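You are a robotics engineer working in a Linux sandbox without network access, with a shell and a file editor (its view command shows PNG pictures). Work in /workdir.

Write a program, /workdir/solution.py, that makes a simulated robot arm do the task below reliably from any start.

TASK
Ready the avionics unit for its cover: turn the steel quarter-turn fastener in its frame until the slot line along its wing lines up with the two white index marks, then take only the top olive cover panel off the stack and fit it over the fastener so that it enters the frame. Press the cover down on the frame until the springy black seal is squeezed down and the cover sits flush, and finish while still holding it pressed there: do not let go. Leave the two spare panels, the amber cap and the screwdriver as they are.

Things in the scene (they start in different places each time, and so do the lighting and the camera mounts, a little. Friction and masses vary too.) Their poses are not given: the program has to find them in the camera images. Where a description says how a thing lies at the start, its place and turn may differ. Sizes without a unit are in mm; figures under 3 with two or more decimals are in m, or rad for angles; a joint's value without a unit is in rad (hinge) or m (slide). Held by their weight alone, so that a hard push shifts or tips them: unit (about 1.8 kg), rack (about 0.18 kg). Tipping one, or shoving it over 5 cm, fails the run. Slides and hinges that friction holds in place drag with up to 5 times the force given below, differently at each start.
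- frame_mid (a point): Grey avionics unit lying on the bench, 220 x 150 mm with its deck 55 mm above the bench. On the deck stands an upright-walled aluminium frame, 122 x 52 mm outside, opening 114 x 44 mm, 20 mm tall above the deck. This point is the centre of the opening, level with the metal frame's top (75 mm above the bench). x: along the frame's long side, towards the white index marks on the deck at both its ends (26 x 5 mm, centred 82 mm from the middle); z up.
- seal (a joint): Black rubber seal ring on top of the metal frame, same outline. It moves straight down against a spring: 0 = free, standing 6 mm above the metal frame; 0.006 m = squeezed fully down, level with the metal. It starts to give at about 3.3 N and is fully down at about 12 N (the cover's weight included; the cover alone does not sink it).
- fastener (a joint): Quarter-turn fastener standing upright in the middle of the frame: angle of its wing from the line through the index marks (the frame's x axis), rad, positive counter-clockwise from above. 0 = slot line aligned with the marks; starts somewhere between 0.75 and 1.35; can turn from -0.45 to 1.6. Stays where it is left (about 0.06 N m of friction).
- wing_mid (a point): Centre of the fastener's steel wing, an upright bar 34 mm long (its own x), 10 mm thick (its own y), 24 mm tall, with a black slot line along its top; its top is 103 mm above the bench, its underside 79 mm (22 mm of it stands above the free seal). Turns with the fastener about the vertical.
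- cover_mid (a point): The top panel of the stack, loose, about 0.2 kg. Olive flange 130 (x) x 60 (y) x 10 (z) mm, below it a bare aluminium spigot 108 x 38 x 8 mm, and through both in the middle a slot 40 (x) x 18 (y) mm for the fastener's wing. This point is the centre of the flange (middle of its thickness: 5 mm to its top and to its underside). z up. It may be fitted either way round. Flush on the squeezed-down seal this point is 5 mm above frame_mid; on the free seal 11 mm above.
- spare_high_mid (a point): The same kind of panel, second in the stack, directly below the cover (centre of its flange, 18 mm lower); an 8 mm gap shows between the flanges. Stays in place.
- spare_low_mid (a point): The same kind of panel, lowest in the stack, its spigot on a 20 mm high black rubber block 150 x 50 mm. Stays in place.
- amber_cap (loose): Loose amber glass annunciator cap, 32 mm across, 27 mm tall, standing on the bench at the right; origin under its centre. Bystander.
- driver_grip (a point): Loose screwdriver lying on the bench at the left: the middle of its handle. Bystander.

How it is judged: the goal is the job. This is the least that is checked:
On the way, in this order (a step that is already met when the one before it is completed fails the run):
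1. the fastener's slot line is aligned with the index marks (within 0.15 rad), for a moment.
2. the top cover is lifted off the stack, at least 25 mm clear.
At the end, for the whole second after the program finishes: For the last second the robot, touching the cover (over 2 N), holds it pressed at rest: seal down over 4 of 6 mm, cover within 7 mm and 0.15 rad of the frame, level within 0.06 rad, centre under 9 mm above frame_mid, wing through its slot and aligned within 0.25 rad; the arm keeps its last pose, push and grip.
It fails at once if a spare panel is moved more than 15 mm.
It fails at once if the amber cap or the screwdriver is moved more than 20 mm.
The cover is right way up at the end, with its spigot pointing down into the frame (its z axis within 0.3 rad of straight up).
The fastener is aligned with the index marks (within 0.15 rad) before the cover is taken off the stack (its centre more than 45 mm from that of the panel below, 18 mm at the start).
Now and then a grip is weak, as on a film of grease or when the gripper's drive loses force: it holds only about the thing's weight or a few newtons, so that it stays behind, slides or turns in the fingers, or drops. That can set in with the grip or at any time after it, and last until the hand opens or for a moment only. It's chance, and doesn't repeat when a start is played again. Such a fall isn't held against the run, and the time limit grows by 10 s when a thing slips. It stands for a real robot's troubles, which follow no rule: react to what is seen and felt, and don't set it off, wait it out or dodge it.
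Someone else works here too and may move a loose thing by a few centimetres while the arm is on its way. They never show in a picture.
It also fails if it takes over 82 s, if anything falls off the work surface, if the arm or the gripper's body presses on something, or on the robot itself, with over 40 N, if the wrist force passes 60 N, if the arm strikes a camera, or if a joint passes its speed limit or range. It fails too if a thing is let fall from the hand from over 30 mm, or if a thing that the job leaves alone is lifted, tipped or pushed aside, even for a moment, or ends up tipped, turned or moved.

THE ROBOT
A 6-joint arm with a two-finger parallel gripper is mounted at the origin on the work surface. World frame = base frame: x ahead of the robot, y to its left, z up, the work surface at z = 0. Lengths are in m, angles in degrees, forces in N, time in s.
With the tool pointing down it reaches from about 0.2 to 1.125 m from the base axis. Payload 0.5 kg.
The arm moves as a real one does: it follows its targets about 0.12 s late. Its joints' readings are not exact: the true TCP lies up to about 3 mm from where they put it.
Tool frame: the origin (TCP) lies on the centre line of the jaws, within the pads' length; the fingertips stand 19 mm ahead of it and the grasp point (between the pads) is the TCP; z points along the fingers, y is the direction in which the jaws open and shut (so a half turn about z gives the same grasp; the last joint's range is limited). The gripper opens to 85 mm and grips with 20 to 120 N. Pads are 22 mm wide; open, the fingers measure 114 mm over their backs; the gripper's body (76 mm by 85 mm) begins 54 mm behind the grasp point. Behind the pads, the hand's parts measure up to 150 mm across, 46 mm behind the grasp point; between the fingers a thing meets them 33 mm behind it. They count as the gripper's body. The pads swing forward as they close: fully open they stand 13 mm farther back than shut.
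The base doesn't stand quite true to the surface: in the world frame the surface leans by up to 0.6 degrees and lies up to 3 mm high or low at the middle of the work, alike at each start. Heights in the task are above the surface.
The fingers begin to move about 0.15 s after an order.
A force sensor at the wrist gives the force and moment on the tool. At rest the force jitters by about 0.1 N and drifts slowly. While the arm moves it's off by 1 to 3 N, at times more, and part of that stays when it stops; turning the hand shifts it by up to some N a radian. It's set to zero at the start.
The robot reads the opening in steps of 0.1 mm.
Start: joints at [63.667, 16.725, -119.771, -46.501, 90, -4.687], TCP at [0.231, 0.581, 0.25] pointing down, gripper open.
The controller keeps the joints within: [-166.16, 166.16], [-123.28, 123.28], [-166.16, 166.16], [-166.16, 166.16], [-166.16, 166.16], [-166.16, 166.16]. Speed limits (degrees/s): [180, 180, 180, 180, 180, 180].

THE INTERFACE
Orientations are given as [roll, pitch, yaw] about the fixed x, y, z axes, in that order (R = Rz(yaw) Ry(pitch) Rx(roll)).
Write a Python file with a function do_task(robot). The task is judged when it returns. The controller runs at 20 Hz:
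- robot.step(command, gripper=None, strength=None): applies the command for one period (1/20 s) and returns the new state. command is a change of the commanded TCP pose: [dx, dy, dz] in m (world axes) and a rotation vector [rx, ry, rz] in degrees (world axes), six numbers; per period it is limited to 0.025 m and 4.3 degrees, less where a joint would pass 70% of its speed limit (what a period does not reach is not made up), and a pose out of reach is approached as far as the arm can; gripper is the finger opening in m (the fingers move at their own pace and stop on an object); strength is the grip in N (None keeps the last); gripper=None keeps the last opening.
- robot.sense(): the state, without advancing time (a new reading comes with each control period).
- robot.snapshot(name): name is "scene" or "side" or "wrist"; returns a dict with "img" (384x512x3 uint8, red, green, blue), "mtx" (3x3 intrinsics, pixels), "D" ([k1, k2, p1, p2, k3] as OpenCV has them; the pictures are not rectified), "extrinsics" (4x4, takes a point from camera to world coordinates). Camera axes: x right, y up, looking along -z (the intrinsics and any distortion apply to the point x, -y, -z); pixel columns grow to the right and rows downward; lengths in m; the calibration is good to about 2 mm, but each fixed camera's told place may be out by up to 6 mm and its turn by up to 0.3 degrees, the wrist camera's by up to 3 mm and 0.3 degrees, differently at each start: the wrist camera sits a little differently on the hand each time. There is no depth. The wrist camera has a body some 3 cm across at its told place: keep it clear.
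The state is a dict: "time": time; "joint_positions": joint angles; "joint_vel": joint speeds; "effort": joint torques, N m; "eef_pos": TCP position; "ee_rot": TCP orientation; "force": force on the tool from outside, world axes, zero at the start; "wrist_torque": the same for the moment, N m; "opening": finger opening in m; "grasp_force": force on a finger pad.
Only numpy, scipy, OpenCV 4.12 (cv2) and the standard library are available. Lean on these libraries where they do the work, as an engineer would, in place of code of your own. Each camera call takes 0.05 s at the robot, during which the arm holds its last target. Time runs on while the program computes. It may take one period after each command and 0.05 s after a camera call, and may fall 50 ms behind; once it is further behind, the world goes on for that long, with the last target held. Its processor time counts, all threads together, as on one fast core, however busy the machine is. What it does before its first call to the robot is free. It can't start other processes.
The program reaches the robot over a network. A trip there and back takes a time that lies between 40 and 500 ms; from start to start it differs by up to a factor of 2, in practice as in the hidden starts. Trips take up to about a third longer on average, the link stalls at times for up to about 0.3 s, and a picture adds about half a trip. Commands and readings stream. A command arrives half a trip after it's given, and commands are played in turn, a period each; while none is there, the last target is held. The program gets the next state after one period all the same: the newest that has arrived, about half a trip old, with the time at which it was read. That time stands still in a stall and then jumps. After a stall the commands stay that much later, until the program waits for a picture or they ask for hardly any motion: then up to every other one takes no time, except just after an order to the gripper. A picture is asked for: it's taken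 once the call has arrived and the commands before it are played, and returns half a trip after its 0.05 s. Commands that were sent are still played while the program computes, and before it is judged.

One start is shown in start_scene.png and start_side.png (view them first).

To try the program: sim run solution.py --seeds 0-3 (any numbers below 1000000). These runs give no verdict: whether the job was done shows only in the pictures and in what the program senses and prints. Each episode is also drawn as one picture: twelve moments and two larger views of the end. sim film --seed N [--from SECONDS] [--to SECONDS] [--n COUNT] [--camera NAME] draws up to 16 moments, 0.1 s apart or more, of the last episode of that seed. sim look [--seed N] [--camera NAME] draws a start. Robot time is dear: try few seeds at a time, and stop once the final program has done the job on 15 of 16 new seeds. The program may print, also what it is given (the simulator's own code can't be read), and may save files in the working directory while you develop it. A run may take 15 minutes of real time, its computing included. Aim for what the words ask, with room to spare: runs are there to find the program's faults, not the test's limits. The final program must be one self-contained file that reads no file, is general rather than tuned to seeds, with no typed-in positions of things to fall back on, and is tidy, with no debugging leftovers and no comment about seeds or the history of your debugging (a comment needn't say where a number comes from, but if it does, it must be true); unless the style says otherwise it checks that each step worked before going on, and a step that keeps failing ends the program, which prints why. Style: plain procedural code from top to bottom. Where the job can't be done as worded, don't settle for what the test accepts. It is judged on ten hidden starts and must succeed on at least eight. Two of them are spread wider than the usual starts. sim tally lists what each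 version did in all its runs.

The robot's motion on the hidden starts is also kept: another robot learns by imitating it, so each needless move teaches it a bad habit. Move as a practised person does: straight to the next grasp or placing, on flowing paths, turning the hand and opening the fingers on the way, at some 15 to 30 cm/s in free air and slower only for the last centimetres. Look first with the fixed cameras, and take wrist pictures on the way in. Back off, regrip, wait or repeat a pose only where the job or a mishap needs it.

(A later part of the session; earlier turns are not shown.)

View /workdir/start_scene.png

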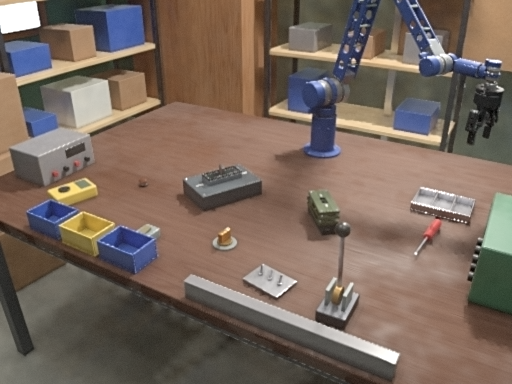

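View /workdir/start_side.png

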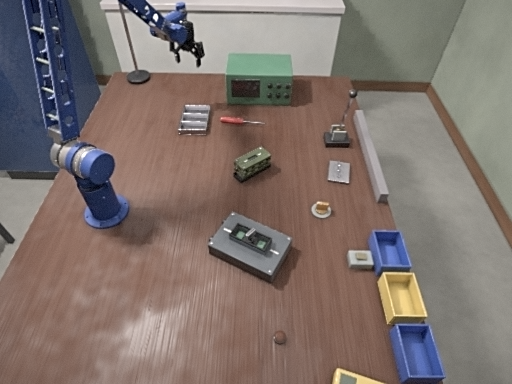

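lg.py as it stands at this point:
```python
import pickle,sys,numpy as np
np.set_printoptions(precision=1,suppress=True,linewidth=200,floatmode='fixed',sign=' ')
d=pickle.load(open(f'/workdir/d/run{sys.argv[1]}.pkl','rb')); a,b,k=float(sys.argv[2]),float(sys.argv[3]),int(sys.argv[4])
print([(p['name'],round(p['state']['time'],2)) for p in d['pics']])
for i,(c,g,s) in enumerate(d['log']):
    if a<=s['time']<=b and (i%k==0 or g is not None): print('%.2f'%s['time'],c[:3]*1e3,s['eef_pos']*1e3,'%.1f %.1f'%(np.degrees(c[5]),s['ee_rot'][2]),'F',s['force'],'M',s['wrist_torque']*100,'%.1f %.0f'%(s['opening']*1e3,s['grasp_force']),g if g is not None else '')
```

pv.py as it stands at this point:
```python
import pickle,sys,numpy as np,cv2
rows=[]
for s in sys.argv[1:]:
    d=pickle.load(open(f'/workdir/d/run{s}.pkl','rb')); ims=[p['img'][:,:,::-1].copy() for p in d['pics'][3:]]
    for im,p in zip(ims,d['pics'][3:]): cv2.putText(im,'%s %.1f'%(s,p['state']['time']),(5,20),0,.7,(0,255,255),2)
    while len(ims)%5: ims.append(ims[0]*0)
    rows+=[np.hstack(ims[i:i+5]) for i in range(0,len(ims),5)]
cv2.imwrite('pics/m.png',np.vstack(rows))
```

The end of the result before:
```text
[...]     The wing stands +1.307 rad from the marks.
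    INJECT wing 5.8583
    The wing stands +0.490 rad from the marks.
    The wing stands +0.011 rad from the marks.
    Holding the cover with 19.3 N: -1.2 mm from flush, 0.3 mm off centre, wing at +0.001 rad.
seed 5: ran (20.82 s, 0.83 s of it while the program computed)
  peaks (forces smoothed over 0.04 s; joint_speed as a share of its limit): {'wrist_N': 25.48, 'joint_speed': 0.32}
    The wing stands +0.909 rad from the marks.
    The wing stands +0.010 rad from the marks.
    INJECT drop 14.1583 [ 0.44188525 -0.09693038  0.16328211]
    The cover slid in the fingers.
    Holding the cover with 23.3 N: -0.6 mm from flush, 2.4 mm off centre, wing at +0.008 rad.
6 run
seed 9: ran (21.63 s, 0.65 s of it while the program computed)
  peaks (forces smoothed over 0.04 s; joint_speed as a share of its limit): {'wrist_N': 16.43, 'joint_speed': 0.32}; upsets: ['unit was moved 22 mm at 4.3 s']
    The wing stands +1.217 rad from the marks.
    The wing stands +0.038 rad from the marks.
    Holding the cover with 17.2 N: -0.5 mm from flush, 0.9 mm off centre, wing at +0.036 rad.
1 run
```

```bash
cd /workdir; python3 - <<'E'
import pickle,cv2,numpy as np
ims=[]
for s,idx in ((1,(6,7,8,9,10)),(3,(6,7,8,9,10)),(0,(6,7)),(5,(6,7,8))):
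    d=pickle.load(open(f'/workdir/d/run{s}.pkl','rb')); print(s,[(p['name'],round(p['state']['time'],1)) for p in d['pics']])
    for i in idx:
        p=d['pics'][i]; im=p['img'][:,:,::-1].copy(); cv2.putText(im,'%s %.1f'%(s,p['state']['time']),(5,20),0,.7,(0,255,255),2); ims.append(im)
cv2.imwrite('pics/m.png',np.vstack([np.hstack(ims[i:i+5]) for i in (0,5,10)]))
E
python3 lg.py 2 16.3 30 3 | cut -c1-150; python3 lg.py 3 14 34 4 | cut -c1-150; sim film --seed 3 --from 13.6 --to 26 --n 16 --camera side
```

View /workdir/pics/m.png

```text
1 [('side', 0.2), ('scene', 0.5), ('wrist', 0.8), ('wrist', 5.1), ('wrist', 8.8), ('wrist', 11.9), ('wrist', 18.5), ('side', 21.5), ('scene', 21.8), ('wrist', 23.1), ('wrist', 30.1), ('wrist', 37.2), ('wrist', 44.1), ('wrist', 50.7), ('wrist', 57.9)]
3 [('side', 0.2), ('scene', 0.4), ('wrist', 0.6), ('wrist', 5.0), ('wrist', 8.9), ('wrist', 11.8), ('wrist', 16.8), ('wrist', 23.7), ('wrist', 30.5), ('wrist', 38.5), ('wrist', 41.9), ('wrist', 45.4), ('wrist', 48.8), ('wrist', 52.2), ('wrist', 55.6)]
0 [('side', 0.2), ('scene', 0.5), ('wrist', 0.9), ('wrist', 3.8), ('wrist', 7.3), ('wrist', 10.3), ('wrist', 16.1), ('wrist', 21.2), ('wrist', 24.6)]
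5 [('side', 0.2), ('scene', 0.4), ('wrist', 0.6), ('wrist', 4.4), ('wrist', 7.9), ('wrist', 10.3), ('wrist', 14.6), ('wrist', 15.0), ('wrist', 16.0), ('wrist', 19.3)]
[('side', 0.25), ('scene', 0.61), ('wrist', 0.96), ('wrist', 4.24), ('wrist', 8.12), ('wrist', 10.54), ('wrist', 14.93), ('wrist', 18.88)]
16.43 [ 618.9  190.5   92.4] [ 618.8  191.2  103.5] -23.4 -23.3 F [-0.9 -0.2 -2.2] M [-0.4 -1.0 -1.0] 58.3 66 
16.57 [ 618.9  190.5   90.6] [ 618.7  191.2   97.3] -23.4 -23.3 F [-1.0 -0.9 -2.2] M [-0.5 -0.8 -1.5] 58.3 66 
16.73 [ 618.9  190.5   88.8] [ 618.6  191.1   93.0] -23.4 -23.3 F [-1.3 -1.0 -2.5] M [ 0.4 -0.7 -1.4] 58.3 66 0.0597
16.79 [ 618.9  190.5   87.0] [ 618.7  191.1   92.1] -23.4 -23.3 F [-1.3 -0.9 -1.9] M [-0.3  2.0 -1.3] 58.3 66 
17.01 [ 618.9  190.5   85.4] [ 619.0  191.2   90.6] -23.4 -23.3 F [-3.1 -1.1  2.9] M [-17.0  52.3  -1.1] 58.3 67 
17.18 [ 618.9  190.5   85.0] [ 619.0  191.2   89.5] -23.4 -23.3 F [-4.8 -1.4  3.9] M [-20.2  65.2  -2.3] 59.7 10 
17.33 [ 618.9  190.5   84.5] [ 619.1  191.2   87.9] -23.4 -23.3 F [-5.3 -0.8  6.7] M [-22.7  82.9  -2.4] 59.7 11 
17.48 [ 618.9  190.5   84.1] [ 619.1  191.3   86.7] -23.4 -23.3 F [-6.1 -1.5  7.6] M [-24.5 101.2  -2.0] 59.7 11 
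17.61 [ 618.9  190.5   83.6] [ 619.0  191.3   86.4] -23.4 -23.3 F [-6.3 -1.4  8.6] M [-27.2 107.9  -1.9] 59.7 11 
17.77 [ 618.9  190.5   83.2] [ 619.1  191.3   86.1] -23.4 -23.3 F [-6.8 -1.5  8.8] M [-29.2 114.7  -2.8] 59.7 11 
17.93 [ 618.9  190.5   82.7] [ 619.1  191.3   85.7] -23.4 -23.3 F [-7.3 -1.4  9.5] M [-30.4 119.8  -0.8] 59.7 11 
18.08 [ 618.9  190.5   82.3] [ 619.3  191.3   85.6] -23.4 -23.3 F [-6.6 -1.3 10.7] M [-34.1 115.8  -1.4] 59.7 11 
18.23 [ 618.9  190.5   81.8] [ 619.5  191.3   85.5] -23.4 -23.3 F [-7.1 -1.6 12.8] M [-44.8 130.6  -0.8] 59.7 11 
18.38 [ 618.9  190.5   81.7] [ 619.6  191.4   85.5] -23.4 -23.3 F [-7.5 -1.5 14.3] M [-52.3 137.9  -1.5] 59.7 11 
18.52 [ 618.9  190.5   81.7] [ 619.9  191.4   85.5] -23.4 -23.3 F [-7.6 -1.5 14.5] M [-52.0 135.7   2.9] 59.7 11 
[('side', 0.16), ('scene', 0.36), ('wrist', 0.56), ('wrist', 4.99), ('wrist', 8.88), ('wrist', 11.83), ('wrist', 16.81), ('wrist', 23.67), ('wrist', 3
14.09 [ 390.2  206.8  164.8] [ 380.6  218.0  141.8] -20.9 -21.6 F [-1.9 -0.8 -1.8] M [-1.1 -1.3 -0.5] 58.3 65 0.066
14.15 [ 392.8  199.4  164.8] [ 381.0  218.2  151.0] -20.4 -21.5 F [-1.6 -1.1 -1.0] M [ 0.0 -1.5 -0.5] 58.3 65 
14.25 [ 399.9  179.6  164.8] [ 381.7  216.5  158.8] -19.3 -21.0 F [-1.1 -0.0 -2.8] M [ 7.2  5.0 -0.8] 58.3 65 0.0
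14.34 [ 408.6  155.3  164.8] [ 385.2  209.4  160.9] -17.9 -20.5 F [-0.2 -0.4 -3.7] M [ 5.9  5.2 -1.2] 58.3 65 
14.55 [ 427.1  103.6  164.8] [ 403.2  173.3  163.2] -14.9 -18.2 F [-0.1 -0.3 -0.2] M [ 1.1  0.7 -1.4] 60.2 0 
14.74 [ 431.7   90.7  164.8] [ 420.5  124.8  163.4] -14.2 -15.5 F [-1.3  1.7  0.5] M [-0.4 -0.6 -0.7] 31.5 0 
14.95 [ 431.7   90.7  164.8] [ 428.8   92.7  163.4] -14.2 -14.1 F [-0.3 -1.0 -0.6] M [-5.4  1.5 -0.5] 0.9 0 
14.99 [ 431.7   90.7  164.8] [ 429.2   92.1  163.5] -14.2 -14.1 F [-0.3 -1.0 -0.8] M [-2.2  0.9 -1.2] 0.0 0 0.085
15.15 [ 431.7   90.7  164.8] [ 430.5   91.7  164.0] -14.2 -14.0 F [ 0.2 -0.8 -0.1] M [-0.8  0.3 -0.6] 0.0 0 
15.34 [ 431.7   90.7  164.8] [ 431.2   91.2  164.3] -14.2 -14.1 F [-0.1 -0.7 -0.3] M [-0.8  0.6 -0.7] 12.1 0 
15.55 [ 431.7   90.7  164.8] [ 431.5   90.8  164.4] -14.2 -14.2 F [ 0.2 -0.9 -0.7] M [-1.9  0.7 -1.2] 43.2 0 
15.75 [ 431.7   90.7  164.8] [ 431.6   90.6  164.4] -14.2 -14.2 F [ 0.3 -0.9 -0.4] M [-0.2 -0.9 -0.8] 72.3 0 
15.80 [ 431.7   90.7  164.8] [ 431.6   90.6  164.4] -14.2 -14.2 F [ 0.3 -0.9 -0.4] M [-2.3  0.3 -0.1] 79.0 0 0.085
15.94 [ 431.7   90.7  164.8] [ 431.7   90.6  165.0] -14.2 -14.2 F [ 0.3 -1.0 -0.3] M [-0.5 -0.5 -1.3] 85.0 0 
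16.13 [ 429.4   97.4  164.6] [ 431.7   90.6  165.3] -14.2 -14.2 F [ 0.1 -1.0 -0.5] M [-1.4  1.0 -1.4] 85.0 0 
16.35 [ 416.1  137.3  163.6] [ 431.1   93.8  165.3] -14.2 -14.5 F [ 0.1 -2.5 -0.8] M [-8.5 -1.7 -0.1] 85.0 0 
16.55 [ 408.2  160.9  163.0] [ 422.4  128.5  165.6] -14.2 -14.6 F [ 0.8 -1.4 -0.6] M [-0.9  0.5 -1.8] 85.0 0 
19.83 [ 407.8  160.9  162.9] [ 408.2  161.3  163.2] -14.2 -14.2 F [ 0.4 -0.7 -0.2] M [ 0.4 -0.9 -0.2] 85.0 0 0.078
19.93 [ 403.7  155.8  162.7] [ 408.2  161.3  163.2] -14.6 -14.2 F [ 0.3 -0.6 -0.1] M [-0.6  0.0 -0.2] 85.0 0 
20.13 [ 379.5  124.4  151.6] [ 404.2  158.5  162.6] -16.8 -14.3 F [ 0.7 -0.5 -0.5] M [ 3.2 -3.1 -0.6] 78.1 0 
20.32 [ 370.7  109.8  106.2] [ 385.6  134.1  156.5] -17.9 -16.1 F [-0.8  0.1 -0.2] M [-5.9  6.3 -0.3] 78.0 0 
20.53 [ 377.0  114.2   60.5] [ 370.8  113.0  115.9] -18.0 -18.0 F [ 0.3 -2.5  1.2] M [-12.6  14.8  -0.4] 78.0 0 
20.73 [ 379.8  116.2   40.7] [ 372.5  113.2   68.3] -18.0 -18.3 F [-2.6 -0.4 -1.4] M [-8.2 10.5 -0.3] 78.0 0 
20.93 [ 381.4  117.4   29.2] [ 375.2  115.0   42.7] -18.0 -18.4 F [ 1.0 -0.6  0.5] M [-6.4  8.7 -0.6] 78.0 0 
21.12 [ 381.8  117.6   26.8] [ 379.1  116.6   31.7] -18.0 -18.4 F [ 0.3 -0.3 -0.3] M [-7.6  9.1 -0.6] 78.0 0 0.074
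21.18 [ 381.8  117.6   26.8] [ 379.9  116.9   29.6] -18.0 -18.4 F [ 0.9 -0.6 -0.5] M [-7.4 10.0 -0.5] 78.0 0 0.071
21.23 [ 381.8  117.6   26.8] [ 380.5  117.2   28.0] -18.0 -18.4 F [ 0.2 -0.4 -0.5] M [-7.8 10.0 -1.2] 78.0 0 0.06799999999999999
21.27 [ 381.8  117.6   26.8] [ 380.9  117.3   27.5] -18.0 -18.4 F [ 0.0 -0.9 -0.4] M [-8.7  9.3 -1.0] 78.0 0 0.06499999999999999
21.32 [ 381.8  117.6   26.8] [ 381.1  117.4   27.3] -18.0 -18.4 F [ 0.1 -0.7 -0.4] M [-7.5  8.6 -0.2] 78.0 0 0.061999999999999986
21.38 [ 381.8  117.6   26.8] [ 381.3  117.4   27.3] -18.0 -18.4 F [-0.0 -1.0 -0.1] M [-7.1  8.5 -0.8] 75.6 0 0.05899999999999998
21.43 [ 381.8  117.6   26.8] [ 381.5  117.5   27.3] -18.0 -18.4 F [ 0.1 -0.8 -0.3] M [-8.1  9.0  0.4] 71.5 0 0.05599999999999998
21.48 [ 381.8  117.6   26.8] [ 381.5  117.5   27.3] -18.0 -18.4 F [ 0.2 -0.8 -0.1] M [-7.3 10.0 -0.7] 69.0 0 0.05299999999999998
21.52 [ 381.8  117.6   26.8] [ 381.6  117.5   27.3] -18.0 -18.4 F [ 0.2 -1.1 -0.3] M [-7.3  9.2 -0.9] 65.9 0 0.0
21.73 [ 381.8  117.6   26.8] [ 381.8  117.5   27.3] -18.0 -18.4 F [-0.3 -4.0  2.1] M [-55.5  19.3  -4.3] 54.0 1 
21.77 [ 381.8  117.6   26.8] [ 381.9  117.5   27.5] -18.0 -18.4 F [-0.8 -3.3  5.1] M [-45.4  18.0  -4.9] 50.7 3 0.085
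21.93 [ 381.8  117.6   26.8] [ 383.1  118.5   29.2] -18.0 -18.4 F [-3.1 -3.1 20.9] M [ 3.4 13.4 -5.2] 35.2 58 
22.13 [ 381.8  117.6   26.8] [ 382.7  118.4   28.2] -18.0 -18.4 F [ 0.0 -1.1 -0.5] M [-8.1  9.9 -0.8] 53.3 0 
22.32 [ 381.8  117.6   27.1] [ 382.2  118.2   27.6] -18.0 -18.4 F [-0.1 -0.6 -0.2] M [-7.7 10.5 -0.4] 80.3 0 0.085
22.53 [ 381.8  117.6   44.9] [ 381.8  118.2   27.2] -18.0 -18.4 F [ 0.4 -0.9  0.2] M [-6.1  9.5 -0.5] 85.0 0 
22.73 [ 381.8  117.6   94.9] [ 382.2  118.0   36.1] -18.0 -18.4 F [ 1.1 -0.1 -0.3] M [-7.7  8.0 -0.8] 85.0 0 
22.93 [ 381.8  117.6  144.9] [ 383.1  118.1   79.5] -18.0 -18.4 F [ 0.8 -0.8  2.1] M [-7.8  5.2 -1.4] 85.0 0 
23.13 [ 381.8  117.7  162.7] [ 380.2  117.7  133.9] -18.1 -18.4 F [ 0.8 -0.9  1.0] M [-6.7  8.2 -0.0] 85.0 0 
23.33 [ 382.0  117.8  162.9] [ 379.9  117.2  157.9] -18.4 -18.4 F [ 0.9 -2.3  0.1] M [-8.8  8.3 -1.3] 85.0 0 
26.75 [ 381.9  117.9  162.7] [ 382.1  117.8  163.3] -18.4 -18.4 F [-0.1 -0.6 -0.3] M [-0.3  1.6 -0.5] 85.0 0 0.078
26.80 [ 381.4  118.1  161.5] [ 382.1  117.8  163.3] -18.3 -18.4 F [-0.1 -0.6 -0.4] M [-0.9  1.3 -0.8] 85.0 0 
27.01 [ 375.2  120.0  135.5] [ 382.5  117.9  163.8] -18.1 -18.4 F [-0.3 -1.5 -1.3] M [-3.6  5.4 -0.2] 81.5 0 
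27.22 [ 375.5  117.9   85.5] [ 382.9  120.9  148.1] -18.1 -18.2 F [-0.6  0.0 -0.5] M [ 2.0  4.7 -0.7] 78.0 0 
27.42 [ 377.2  115.7   48.4] [ 381.5  120.5   99.5] -18.1 -18.0 F [ 0.8  0.2 -1.0] M [ 2.6  4.9 -0.8] 78.0 0 
27.61 [ 377.9  114.7   32.6] [ 381.9  119.9   58.5] -18.1 -17.8 F [ 3.1 -1.2 -2.1] M [ 3.1  3.5 -0.5] 78.0 0 
27.81 [ 378.3  114.1   22.6] [ 381.3  118.7   38.7] -18.1 -17.7 F [ 0.5 -1.9  0.0] M [ 2.6  3.9 -0.7] 78.0 0 
27.97 [ 378.4  114.1   21.7] [ 380.4  116.8   28.5] -18.1 -17.8 F [ 0.9 -1.2 -0.7] M [ 3.1  3.5 -0.9] 78.0 0 0.074
28.01 [ 378.4  114.1   21.7] [ 380.0  116.3   26.2] -18.1 -17.8 F [ 0.1 -0.8 -1.6] M [ 2.1  4.0 -1.0] 78.0 0 0.071
28.06 [ 378.4  114.1   21.7] [ 379.7  115.7   24.4] -18.1 -17.9 F [-0.2 -0.3  1.9] M [ 19.7   2.0   0.3] 78.0 1 0.06799999999999999
28.12 [ 378.4  114.1   21.7] [ 379.8  115.2   23.5] -18.1 -17.9 F [-0.2 -2.2  3.4] M [ 7.9  2.0  0.9] 78.0 2 0.06499999999999999
28.16 [ 378.4  114.1   21.7] [ 379.7  114.9   23.2] -18.1 -18.0 F [-0.2 -2.1  3.5] M [ 5.6  4.2  0.1] 78.0 2 0.061999999999999986
28.22 [ 378.4  114.1   21.7] [ 379.7  114.6   22.9] -18.1 -18.0 F [-0.6 -2.2  1.6] M [-3.3  8.5 -0.4] 74.9 1 0.05899999999999998
28.27 [ 378.4  114.1   21.7] [ 379.7  114.4   22.7] -18.1 -18.0 F [-0.2 -1.8  0.6] M [-1.9  3.3 -0.8] 71.5 1 0.05599999999999998
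28.32 [ 378.4  114.1   21.7] [ 379.6  114.3   22.6] -18.1 -18.0 F [ 0.7 -1.7  0.6] M [-4.8  0.6 -1.2] 68.6 1 0.05299999999999998
28.37 [ 378.4  114.1   21.7] [ 379.6  114.2   22.5] -18.1 -18.0 F [ 0.4 -1.8  0.8] M [-8.0 -0.5 -2.1] 65.5 1 0.0
28.42 [ 378.4  114.1   21.7] [ 379.5  114.1   22.4] -18.1 -18.0 F [ 0.8 -1.8  0.6] M [-9.2  0.6 -3.1] 62.5 1 
28.61 [ 378.4  114.1   21.7] [ 379.4  114.2   22.4] -18.1 -18.0 F [ 0.3  2.7  8.2] M [50.5 -3.8  3.7] 50.7 5 0.085
28.82 [ 378.4  114.1   21.7] [ 379.6  113.9   23.2] -18.1 -18.0 F [ 0.5 -1.9 14.2] M [-13.8 -15.1   0.4] 46.6 60 
29.02 [ 378.4  114.1   21.7] [ 378.9  113.8   22.5] -18.1 -18.0 F [ 0.2 -2.4  2.5] M [-5.6  0.3 -1.9] 71.5 2 
29.07 [ 378.4  114.1   21.9] [ 378.8  113.8   22.5] -18.1 -18.0 F [ 0.3 -2.1  2.9] M [ 3.4 -4.0 -2.0] 78.2 2 0.085
29.21 [ 378.4  114.1   29.1] [ 378.4  113.7   22.1] -18.1 -18.0 F [-0.1 -0.6 -0.3] M [ 4.1  2.2 -0.8] 85.0 0 
29.41 [ 378.4  114.1   66.8] [ 376.6  113.4   23.2] -18.1 -18.0 F [ 0.5 -0.9 -0.5] M [ 2.6  1.7 -0.7] 85.0 0 
29.62 [ 378.4  114.1  117.8] [ 375.6  113.2   54.9] -18.1 -18.0 F [-0.1 -0.5 -2.1] M [ 3.7 -0.7 -0.3] 85.0 0 
29.82 [ 378.4  114.1  155.6] [ 372.2  112.5  104.4] -18.1 -18.0 F [ 0.2 -0.1 -1.9] M [ 3.0  3.4 -0.4] 85.0 0 
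30.01 [ 378.4  114.0  162.9] [ 373.3  112.7  145.1] -18.0 -18.0 F [-0.3 -0.7  1.3] M [ 2.4  2.0 -0.4] 85.0 0 
30.21 [ 378.4  114.0  162.9] [ 373.2  113.1  158.1] -18.0 -17.9 F [-0.2 -1.1 -0.3] M [ 2.8  3.4  0.3] 85.0 0 
33.40 [ 378.4  113.9  162.7] [ 378.6  113.7  163.3] -18.0 -18.0 F [-0.1 -0.7 -0.2] M [-0.7  1.0 -0.7] 85.0 0 0.078
33.49 [ 378.0  112.8  158.6] [ 378.5  113.7  163.3] -18.2 -18.0 F [-0.1 -0.7 -0.2] M [-1.3  0.6 -0.4] 85.0 0 
33.70 [ 376.1  108.4  123.0] [ 381.3  114.1  163.7] -18.8 -18.0 F [ 0.7  0.0  0.5] M [ 1.0 -2.9 -0.2] 78.1 0 
33.89 [ 375.9  108.0   71.7] [ 382.7  111.2  136.6] -18.9 -18.5 F [-0.9 -0.6 -0.7] M [-1.6  2.5 -1.0] 78.0 0 
picture: /workdir/pics/part_0_3.png
```

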